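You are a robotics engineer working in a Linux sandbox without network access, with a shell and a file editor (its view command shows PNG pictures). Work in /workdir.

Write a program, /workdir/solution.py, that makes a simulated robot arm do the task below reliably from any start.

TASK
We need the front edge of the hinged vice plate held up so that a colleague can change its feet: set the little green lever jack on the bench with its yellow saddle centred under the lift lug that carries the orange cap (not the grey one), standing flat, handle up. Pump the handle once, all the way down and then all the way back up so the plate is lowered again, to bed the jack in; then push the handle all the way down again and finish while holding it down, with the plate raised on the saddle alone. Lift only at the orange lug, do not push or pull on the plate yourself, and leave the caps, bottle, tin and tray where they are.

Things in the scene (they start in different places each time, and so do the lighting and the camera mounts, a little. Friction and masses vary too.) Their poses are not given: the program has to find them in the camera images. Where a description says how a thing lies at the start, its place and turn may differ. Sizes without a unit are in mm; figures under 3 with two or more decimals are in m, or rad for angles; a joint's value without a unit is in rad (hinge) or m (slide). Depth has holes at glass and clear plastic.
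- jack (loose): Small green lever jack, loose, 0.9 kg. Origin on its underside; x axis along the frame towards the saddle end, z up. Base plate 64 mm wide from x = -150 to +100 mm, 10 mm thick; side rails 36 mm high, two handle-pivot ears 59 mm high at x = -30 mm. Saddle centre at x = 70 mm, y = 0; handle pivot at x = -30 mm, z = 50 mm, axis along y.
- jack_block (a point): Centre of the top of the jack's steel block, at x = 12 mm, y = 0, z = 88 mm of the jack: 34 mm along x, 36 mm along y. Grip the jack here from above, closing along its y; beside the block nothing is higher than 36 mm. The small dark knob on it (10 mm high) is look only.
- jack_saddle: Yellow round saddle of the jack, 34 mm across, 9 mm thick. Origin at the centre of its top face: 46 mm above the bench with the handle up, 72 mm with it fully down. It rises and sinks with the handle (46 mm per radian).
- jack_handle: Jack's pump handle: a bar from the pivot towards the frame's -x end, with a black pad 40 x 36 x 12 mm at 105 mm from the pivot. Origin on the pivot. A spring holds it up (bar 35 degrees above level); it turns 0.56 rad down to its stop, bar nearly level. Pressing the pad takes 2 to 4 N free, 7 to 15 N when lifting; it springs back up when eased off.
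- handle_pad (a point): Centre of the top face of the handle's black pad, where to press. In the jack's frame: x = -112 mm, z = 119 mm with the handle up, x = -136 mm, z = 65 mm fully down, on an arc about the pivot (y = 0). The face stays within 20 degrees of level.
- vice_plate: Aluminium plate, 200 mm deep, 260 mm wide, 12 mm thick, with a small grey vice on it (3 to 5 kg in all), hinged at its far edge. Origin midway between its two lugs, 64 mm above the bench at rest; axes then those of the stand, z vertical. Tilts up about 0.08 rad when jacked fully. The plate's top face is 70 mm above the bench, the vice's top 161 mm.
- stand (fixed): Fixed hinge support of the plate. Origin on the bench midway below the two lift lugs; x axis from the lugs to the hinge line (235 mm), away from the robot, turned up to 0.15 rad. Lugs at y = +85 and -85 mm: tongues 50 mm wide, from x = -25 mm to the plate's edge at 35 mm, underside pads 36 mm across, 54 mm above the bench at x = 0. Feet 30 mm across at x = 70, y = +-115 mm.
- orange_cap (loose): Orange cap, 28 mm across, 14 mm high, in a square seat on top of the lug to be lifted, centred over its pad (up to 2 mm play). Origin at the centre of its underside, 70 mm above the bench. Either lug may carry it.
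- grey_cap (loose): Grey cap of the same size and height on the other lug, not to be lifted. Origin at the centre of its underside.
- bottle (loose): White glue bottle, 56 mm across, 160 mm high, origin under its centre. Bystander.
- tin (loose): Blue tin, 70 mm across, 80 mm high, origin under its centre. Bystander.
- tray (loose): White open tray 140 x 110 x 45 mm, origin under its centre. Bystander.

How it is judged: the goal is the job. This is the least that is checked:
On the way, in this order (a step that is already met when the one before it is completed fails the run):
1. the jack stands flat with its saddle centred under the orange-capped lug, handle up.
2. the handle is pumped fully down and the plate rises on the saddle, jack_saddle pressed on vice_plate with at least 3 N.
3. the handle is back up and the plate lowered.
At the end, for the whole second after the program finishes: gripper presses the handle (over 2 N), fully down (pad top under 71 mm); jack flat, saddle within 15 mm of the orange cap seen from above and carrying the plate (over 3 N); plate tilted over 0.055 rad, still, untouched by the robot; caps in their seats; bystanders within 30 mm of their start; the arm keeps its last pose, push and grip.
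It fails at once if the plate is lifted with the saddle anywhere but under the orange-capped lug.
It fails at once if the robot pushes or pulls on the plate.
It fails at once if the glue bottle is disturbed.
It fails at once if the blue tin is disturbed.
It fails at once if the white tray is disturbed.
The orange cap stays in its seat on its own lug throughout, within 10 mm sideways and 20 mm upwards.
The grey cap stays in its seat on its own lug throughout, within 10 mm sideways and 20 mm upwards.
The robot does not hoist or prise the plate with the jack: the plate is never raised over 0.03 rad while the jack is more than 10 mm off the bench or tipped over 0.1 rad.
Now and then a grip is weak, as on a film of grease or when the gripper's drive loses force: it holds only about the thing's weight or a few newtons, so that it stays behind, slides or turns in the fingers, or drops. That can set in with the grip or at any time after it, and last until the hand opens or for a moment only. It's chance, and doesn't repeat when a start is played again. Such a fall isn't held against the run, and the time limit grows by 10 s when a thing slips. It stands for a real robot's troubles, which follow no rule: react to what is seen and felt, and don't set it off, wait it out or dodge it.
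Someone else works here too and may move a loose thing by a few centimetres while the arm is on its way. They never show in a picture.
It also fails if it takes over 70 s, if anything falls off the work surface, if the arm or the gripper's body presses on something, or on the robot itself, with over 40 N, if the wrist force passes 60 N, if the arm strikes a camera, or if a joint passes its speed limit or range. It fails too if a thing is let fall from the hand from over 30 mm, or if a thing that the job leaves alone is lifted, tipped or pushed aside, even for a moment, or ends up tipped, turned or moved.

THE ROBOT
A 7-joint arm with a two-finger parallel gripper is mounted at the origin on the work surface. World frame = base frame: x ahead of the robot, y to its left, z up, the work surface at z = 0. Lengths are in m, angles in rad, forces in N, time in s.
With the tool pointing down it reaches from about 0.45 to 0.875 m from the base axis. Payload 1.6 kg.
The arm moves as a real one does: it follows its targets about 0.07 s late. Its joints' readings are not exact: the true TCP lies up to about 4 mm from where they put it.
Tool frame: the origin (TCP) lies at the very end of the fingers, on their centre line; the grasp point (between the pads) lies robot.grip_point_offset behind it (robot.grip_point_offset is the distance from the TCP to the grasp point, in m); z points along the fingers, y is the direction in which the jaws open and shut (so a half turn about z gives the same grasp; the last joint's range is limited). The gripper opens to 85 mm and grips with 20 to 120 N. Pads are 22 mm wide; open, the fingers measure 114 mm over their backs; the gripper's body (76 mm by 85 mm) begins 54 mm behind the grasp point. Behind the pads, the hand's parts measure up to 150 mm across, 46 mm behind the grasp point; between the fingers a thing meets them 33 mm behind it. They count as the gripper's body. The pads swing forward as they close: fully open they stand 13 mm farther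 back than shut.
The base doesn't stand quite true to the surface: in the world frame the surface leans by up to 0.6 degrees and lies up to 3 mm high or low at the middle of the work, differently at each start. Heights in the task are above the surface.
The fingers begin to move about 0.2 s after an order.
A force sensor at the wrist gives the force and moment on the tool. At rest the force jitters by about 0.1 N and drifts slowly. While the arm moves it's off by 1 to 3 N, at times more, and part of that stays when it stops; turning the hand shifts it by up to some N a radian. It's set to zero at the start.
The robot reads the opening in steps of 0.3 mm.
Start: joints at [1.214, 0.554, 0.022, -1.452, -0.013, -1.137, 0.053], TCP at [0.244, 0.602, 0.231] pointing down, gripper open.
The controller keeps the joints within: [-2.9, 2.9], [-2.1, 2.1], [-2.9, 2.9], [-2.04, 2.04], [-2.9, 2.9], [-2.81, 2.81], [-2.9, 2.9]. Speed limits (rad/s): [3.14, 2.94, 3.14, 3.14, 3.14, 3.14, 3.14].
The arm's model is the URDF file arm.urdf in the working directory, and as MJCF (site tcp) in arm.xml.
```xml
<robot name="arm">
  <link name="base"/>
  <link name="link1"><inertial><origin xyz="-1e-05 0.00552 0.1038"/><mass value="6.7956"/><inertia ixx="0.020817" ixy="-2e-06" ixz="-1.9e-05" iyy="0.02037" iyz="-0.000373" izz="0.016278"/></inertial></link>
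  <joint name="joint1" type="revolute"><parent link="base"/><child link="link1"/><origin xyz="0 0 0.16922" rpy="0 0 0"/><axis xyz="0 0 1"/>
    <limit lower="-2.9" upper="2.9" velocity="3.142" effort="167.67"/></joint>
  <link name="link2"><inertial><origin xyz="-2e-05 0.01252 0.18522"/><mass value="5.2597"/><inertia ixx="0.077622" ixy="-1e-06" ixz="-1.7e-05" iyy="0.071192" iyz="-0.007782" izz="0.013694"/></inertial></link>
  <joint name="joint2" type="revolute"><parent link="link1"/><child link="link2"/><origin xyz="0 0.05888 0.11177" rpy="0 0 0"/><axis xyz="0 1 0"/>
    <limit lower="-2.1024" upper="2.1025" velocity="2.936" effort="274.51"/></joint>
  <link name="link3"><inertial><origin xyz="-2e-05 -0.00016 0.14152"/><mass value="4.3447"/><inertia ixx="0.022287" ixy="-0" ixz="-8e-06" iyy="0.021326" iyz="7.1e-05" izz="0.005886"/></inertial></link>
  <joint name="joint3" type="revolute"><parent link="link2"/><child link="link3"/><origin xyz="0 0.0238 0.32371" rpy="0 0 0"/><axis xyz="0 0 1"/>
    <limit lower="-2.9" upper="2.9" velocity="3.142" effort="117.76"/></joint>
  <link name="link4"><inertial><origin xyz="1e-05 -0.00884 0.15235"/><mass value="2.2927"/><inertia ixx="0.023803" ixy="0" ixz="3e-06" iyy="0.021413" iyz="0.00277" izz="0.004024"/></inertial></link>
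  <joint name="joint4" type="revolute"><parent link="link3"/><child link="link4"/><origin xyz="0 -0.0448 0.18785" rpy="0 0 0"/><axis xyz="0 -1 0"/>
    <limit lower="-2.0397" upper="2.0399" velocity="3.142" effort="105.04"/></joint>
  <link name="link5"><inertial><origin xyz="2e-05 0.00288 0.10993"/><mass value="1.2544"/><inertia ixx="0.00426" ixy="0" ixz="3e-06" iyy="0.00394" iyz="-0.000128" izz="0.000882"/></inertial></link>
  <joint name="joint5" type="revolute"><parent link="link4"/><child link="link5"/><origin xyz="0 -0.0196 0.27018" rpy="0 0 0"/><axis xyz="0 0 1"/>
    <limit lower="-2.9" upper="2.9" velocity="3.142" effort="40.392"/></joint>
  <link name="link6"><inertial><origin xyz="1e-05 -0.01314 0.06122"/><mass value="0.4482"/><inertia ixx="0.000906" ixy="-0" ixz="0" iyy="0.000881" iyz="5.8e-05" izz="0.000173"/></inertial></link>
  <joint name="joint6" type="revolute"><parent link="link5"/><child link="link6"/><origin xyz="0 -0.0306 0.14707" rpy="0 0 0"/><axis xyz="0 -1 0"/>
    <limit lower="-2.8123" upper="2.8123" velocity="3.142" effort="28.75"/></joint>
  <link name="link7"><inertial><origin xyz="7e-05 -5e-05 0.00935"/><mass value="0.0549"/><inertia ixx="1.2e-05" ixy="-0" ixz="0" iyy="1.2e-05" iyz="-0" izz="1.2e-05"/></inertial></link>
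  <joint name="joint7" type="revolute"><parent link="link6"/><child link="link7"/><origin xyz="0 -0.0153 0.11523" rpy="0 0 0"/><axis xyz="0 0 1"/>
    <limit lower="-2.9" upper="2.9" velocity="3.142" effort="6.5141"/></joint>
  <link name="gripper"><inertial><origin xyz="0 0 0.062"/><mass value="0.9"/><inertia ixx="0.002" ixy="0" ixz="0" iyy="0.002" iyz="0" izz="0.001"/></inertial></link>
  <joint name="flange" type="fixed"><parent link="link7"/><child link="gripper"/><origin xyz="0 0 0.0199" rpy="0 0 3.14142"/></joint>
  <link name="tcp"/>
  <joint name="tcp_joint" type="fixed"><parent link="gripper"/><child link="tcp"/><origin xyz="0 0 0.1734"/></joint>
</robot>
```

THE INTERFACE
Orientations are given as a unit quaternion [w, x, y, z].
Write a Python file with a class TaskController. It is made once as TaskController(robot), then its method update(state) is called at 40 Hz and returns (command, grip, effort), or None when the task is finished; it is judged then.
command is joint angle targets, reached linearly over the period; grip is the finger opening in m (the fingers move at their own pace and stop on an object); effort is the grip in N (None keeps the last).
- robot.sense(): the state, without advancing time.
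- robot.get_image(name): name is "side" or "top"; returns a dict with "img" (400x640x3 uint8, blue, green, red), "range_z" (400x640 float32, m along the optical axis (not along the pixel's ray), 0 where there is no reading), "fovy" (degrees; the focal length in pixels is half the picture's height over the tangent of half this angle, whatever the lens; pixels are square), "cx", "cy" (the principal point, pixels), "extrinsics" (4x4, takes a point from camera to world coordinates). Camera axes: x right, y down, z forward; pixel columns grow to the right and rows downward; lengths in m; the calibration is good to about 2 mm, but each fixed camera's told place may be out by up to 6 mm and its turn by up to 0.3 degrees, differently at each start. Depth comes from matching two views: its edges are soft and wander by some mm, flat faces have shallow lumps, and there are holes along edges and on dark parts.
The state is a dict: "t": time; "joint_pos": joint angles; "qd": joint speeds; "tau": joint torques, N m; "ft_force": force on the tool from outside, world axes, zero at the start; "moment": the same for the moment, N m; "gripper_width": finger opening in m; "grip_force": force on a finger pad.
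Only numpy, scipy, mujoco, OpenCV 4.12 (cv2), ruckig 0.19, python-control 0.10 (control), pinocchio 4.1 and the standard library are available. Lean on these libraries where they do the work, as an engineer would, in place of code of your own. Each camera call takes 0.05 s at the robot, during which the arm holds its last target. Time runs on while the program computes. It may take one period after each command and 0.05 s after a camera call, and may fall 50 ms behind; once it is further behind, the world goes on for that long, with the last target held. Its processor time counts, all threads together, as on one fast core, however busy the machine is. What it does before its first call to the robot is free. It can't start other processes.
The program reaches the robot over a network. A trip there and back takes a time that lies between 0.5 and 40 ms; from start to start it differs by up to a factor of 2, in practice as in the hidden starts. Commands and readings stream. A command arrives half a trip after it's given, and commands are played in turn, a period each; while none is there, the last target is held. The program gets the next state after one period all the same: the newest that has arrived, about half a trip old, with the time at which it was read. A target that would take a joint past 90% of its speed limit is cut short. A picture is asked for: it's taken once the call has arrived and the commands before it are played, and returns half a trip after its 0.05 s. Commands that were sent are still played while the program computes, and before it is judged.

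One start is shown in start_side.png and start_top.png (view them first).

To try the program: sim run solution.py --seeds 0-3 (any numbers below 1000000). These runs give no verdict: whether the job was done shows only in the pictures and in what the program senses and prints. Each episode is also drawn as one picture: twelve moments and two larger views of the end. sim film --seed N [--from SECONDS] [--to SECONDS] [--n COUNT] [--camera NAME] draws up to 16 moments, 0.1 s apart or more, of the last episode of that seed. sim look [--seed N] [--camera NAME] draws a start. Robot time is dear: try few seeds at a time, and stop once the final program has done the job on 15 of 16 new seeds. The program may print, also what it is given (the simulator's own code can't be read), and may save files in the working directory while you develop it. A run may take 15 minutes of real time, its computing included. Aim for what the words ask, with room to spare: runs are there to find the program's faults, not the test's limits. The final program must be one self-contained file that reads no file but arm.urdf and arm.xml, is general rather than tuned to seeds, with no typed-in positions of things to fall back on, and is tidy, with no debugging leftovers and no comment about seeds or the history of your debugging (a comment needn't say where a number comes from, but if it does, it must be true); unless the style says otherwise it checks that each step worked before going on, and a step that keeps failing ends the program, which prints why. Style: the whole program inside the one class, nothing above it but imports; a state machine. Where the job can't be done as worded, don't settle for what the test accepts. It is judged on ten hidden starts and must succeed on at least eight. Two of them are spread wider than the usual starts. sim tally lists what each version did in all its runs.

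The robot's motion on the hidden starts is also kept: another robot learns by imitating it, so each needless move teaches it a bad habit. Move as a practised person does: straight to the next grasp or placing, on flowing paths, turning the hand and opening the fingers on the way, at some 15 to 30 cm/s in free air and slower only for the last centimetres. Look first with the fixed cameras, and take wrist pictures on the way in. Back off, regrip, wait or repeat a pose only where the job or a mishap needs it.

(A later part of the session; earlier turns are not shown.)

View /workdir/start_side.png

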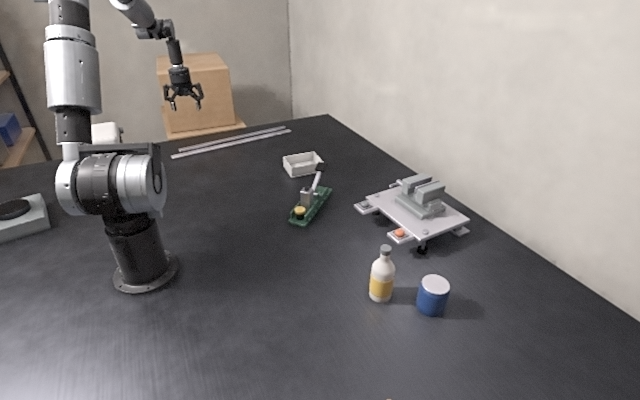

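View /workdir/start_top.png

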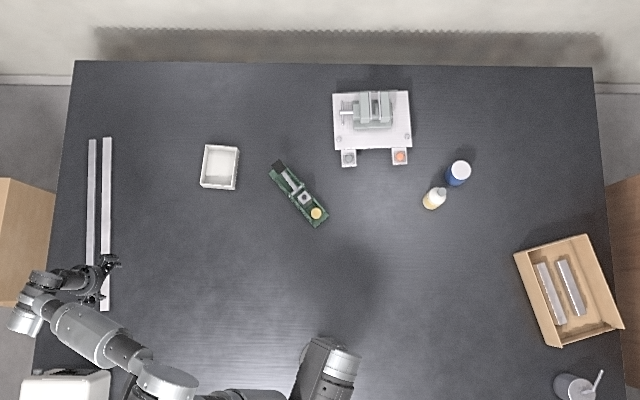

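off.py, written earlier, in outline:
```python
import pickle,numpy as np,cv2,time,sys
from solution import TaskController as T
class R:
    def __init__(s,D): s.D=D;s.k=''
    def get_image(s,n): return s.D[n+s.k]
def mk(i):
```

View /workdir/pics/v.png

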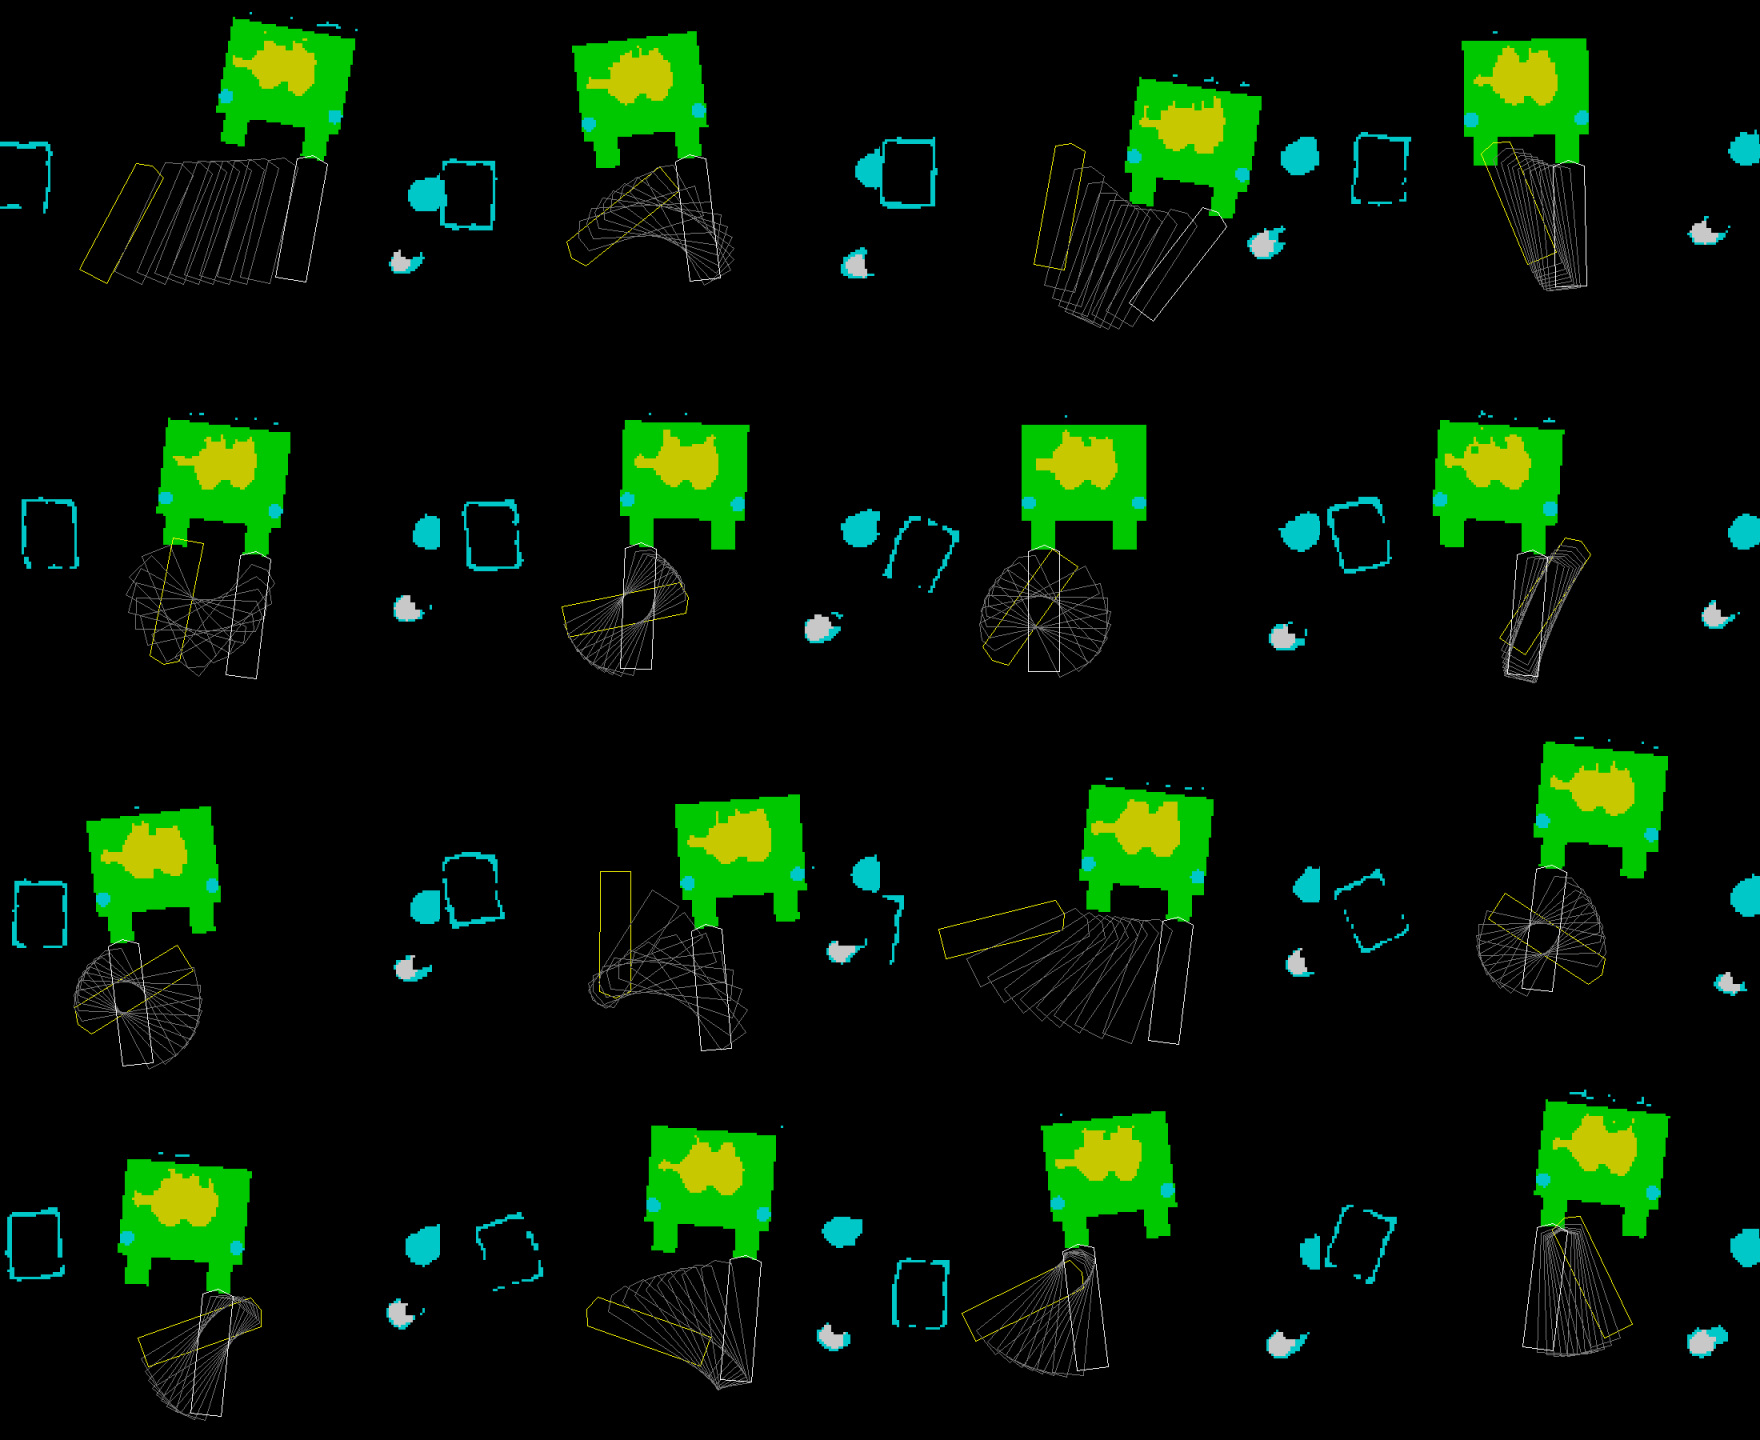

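```bash
cd /workdir; cat > off2.py <<'E'
from off import *
ims=[];A=[]
def cen(v,p):
    spot=(v.warm>.15)&(np.linalg.norm(np.dstack(np.indices(v.warm.shape)[::-1])-T._project(v.camera,p),axis=2)<9);w=np.maximum(v.glow[spot]-.4*v.glow[spot].max(),0);ray=np.average(v.camera.rays[spot],0,w);return ((v.camera.origin+ray*(p[2]-v.camera.origin[2])/ray[2])-p)[:2]*1e3
for i in range(16):
    r,c,t=mk(i);j=c.jack.copy();row=[]
    for n in('top','side'):
        v=c._view(n);js=c._fit_jack([v],j);w=c._jack_window(v,js);d=c._draw_jack(w.camera,js,w.corner,w.size)
        row+=[*cen(v,np.r_[c._saddle(),.045]),*cen(v,np.r_[c.cap,.081]),(((w.seen-d)*w.weights)**2).sum()/((w.seen*w.weights)**2).sum()*100]
        if i in(1,3,5,11,13,14):
            f=lambda a:cv2.resize((np.dstack([(w.weights.sum(2)==0)*.5,a])*255).clip(0,255).astype('u1'),(400,260),interpolation=0)
            ims+=[f(w.seen),f(d)]
    print(i,np.round(row,1),np.round(np.array(row[7:9])-row[5:7],1));A.append(row)
print(np.mean(A,0),np.std(A,0))
cv2.imwrite('pics/v.png',np.vstack([np.hstack(ims[i:i+4]) for i in range(0,24,4)]))
E
python off2.py
```

View /workdir/pics/v.png

```text
0 [ 0.8  0.1  0.   0.  10.5 -2.1 -3.8 -0.8  0.   7.3] [1.4 3.9]
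1 [-0.1 -0.1 -0.   0.   9.7 -1.4 -2.9 -1.5 -5.6  6.5] [-0.1 -2.7]
2 [ 0.   0.1  0.   0.  13.  -1.5 -4.   1.1 -3.2  3.6] [2.6 0.8]
3 [-1.4 -2.7  0.   0.  15.4  1.5  0.4 -3.9 -1.9  5.4] [-5.4 -2.3]
4 [ 0.7 -0.   0.   0.  13.3 -0.3 -1.6  1.2 -2.5  6.4] [ 1.4 -0.9]
5 [ 0.6 -0.6  0.   0.  12.  -0.2 -1.6 -0.2 -2.7 13.7] [ 0.  -1.2]
6 [ 0.3 -0.4  0.   0.   8.1 -0.1 -0.7 -1.6 -2.9 10.2] [-1.5 -2.2]
7 [-0.2  0.1  0.  -0.  11.2 -2.6 -2.8 -2.8 -4.7  5.1] [-0.2 -1.9]
8 [-0.3 -0.6  0.   0.  14.  -0.6 -2.8 -2.5 -4.4  6.9] [-1.8 -1.6]
9 [ 0.6  0.5  0.   0.  10.7 -3.  -3.7 -1.6 -4.9  5.4] [ 1.3 -1.2]
10 [-0.5  0.   0.   0.  10.4 -0.7 -3.4  1.3 -3.3 10. ] [2. 0.]
11 [-0.1  0.1  0.  -0.   8.  -1.2 -4.  -2.7 -7.4  4.5] [-1.5 -3.4]
12 [ 0.2  0.9  0.   0.   8.9 -4.7 -3.6 -2.3 -3.6  8.7] [ 2.4 -0. ]
Traceback (most recent call last):
  File "/workdir/off2.py", line 9, in <module>
    row+=[*cen(v,np.r_[c._saddle(),.045]),*cen(v,np.r_[c.cap,.081]),(((w.seen-d)*w.weights)**2).sum()/((w.seen*w.weights)**2).sum()*100]
           ~~~^^^^^^^^^^^^^^^^^^^^^^^^^^^
  File "/workdir/off2.py", line 4, in cen
    spot=(v.warm>.15)&(np.linalg.norm(np.dstack(np.indices(v.warm.shape)[::-1])-T._project(v.camera,p),axis=2)<9);w=np.maximum(v.glow[spot]-.4*v.glow[spot].max(),0);ray=np.average(v.camera.rays[spot],0,w);return ((v.camera.origin+ray*(p[2]-v.camera.origin[2])/ray[2])-p)[:2]*1e3
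                                                                                                                                               ~~~~~~~~~~~~~~~~^^
ValueError: zero-size array to reduction operation maximum which has no identity
```

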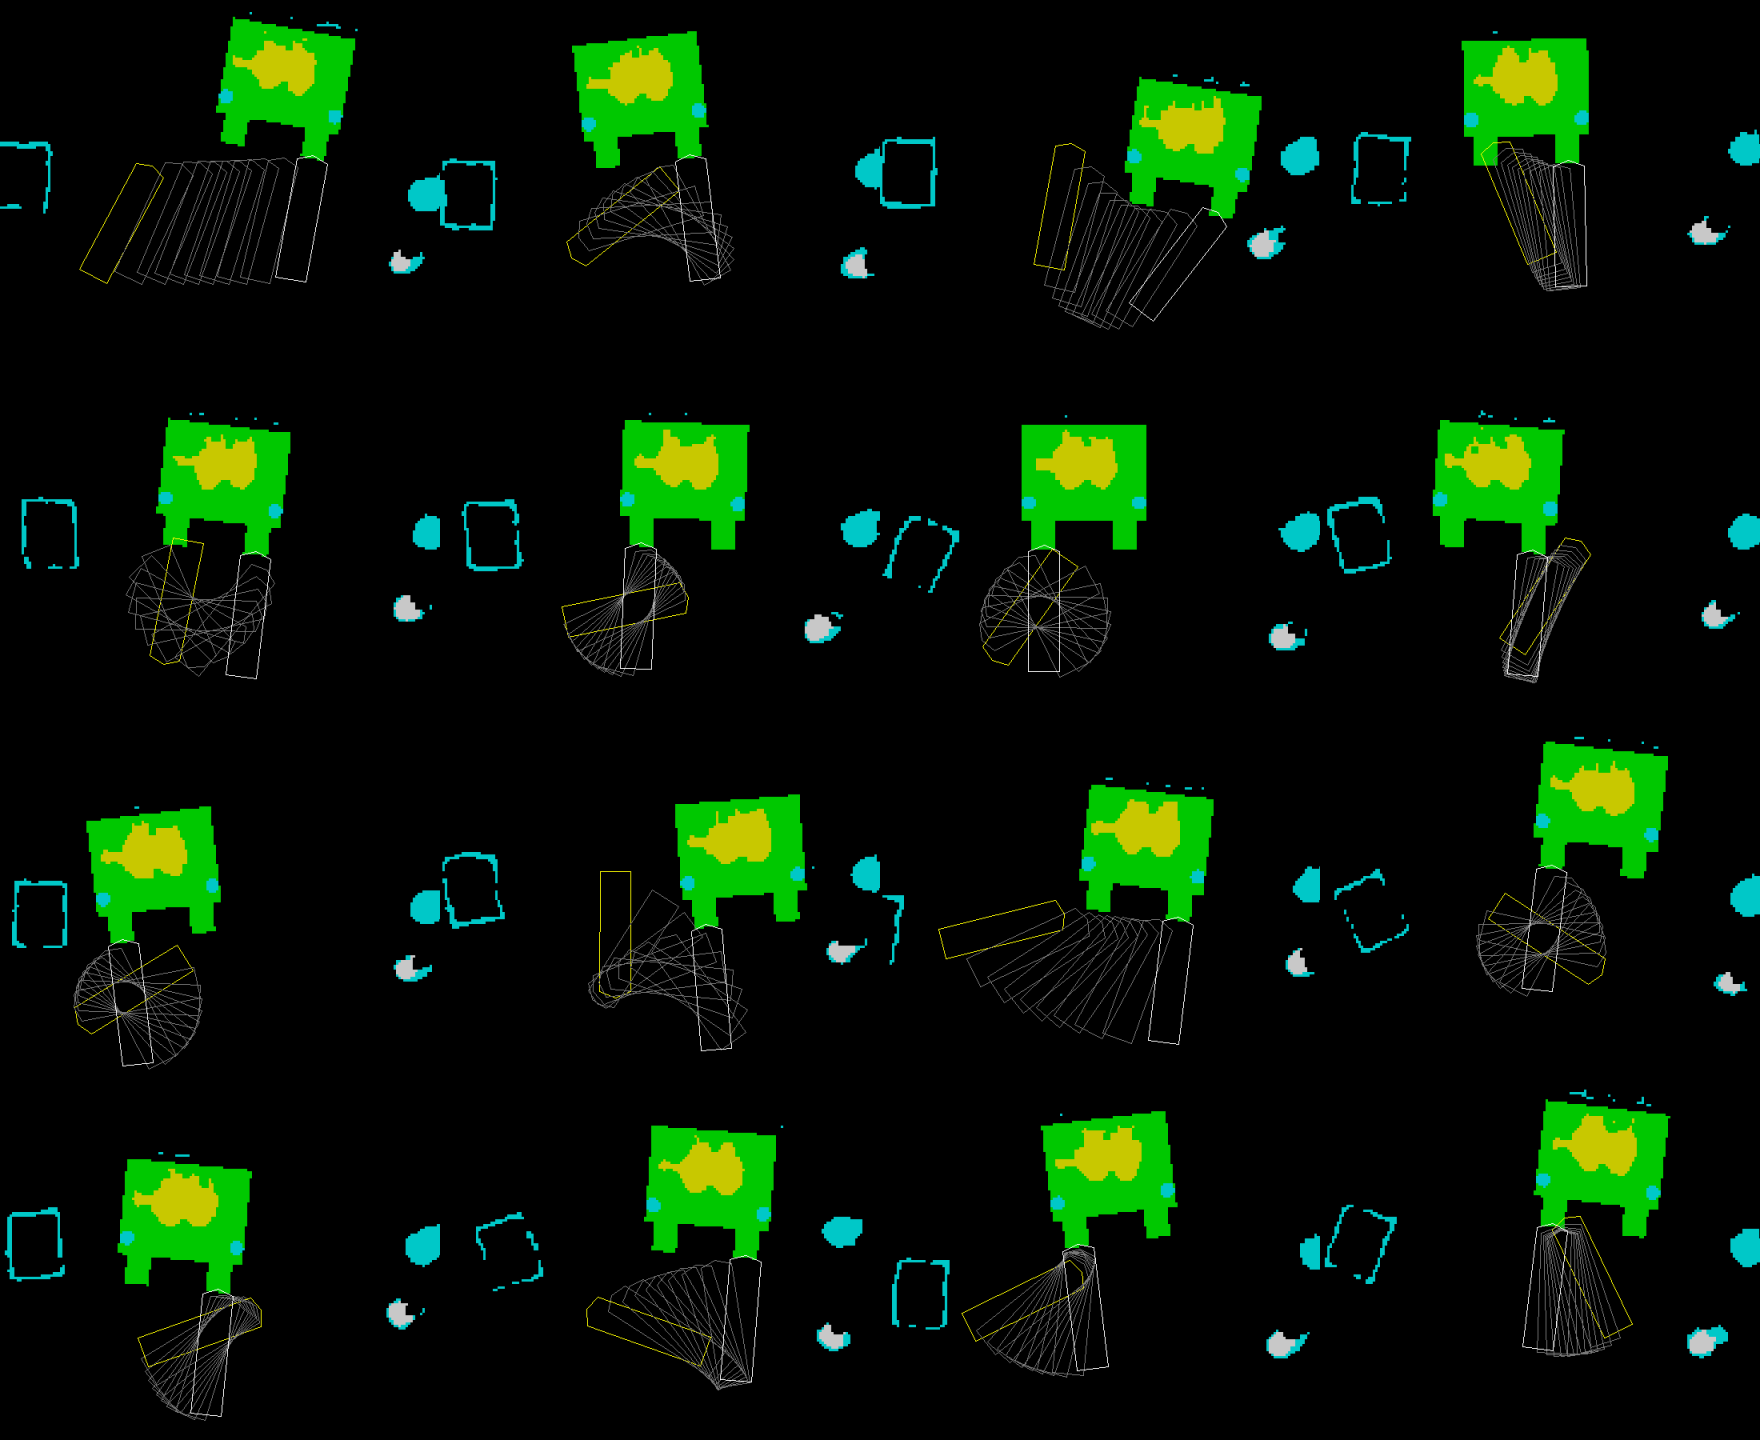

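```bash
cd /workdir; sed -i 's/v.glow\[spot\].max(),0);ray/v.glow[spot].max(initial=0),0)\n    if not w.sum(): return np.zeros(2)\n    ray/; s#pics/v.png#pics/fit.png#; s/(400,260)/(300,190)/' off2.py; python off2.py | tail -4
```

View /workdir/pics/fit.png

```text
13 [-1.  -0.3  0.   0.   9.1  0.   0.  -6.5 -5.9  5.5] [-6.5 -5.9]
14 [-0.5  0.1  0.   0.   8.4 -3.1 -2.8 -2.4 -4.3 10.7] [ 0.6 -1.5]
15 [-0.7  0.3  0.   0.   9.7  1.2 -1.  -3.6 -2.6  7.3] [-4.9 -1.6]
[-0.108 -0.146  0.     0.    10.771 -1.169 -2.39  -1.804 -3.746  7.322] [0.61  0.752 0.    0.    2.156 1.584 1.41  1.988 1.71  2.608]
```

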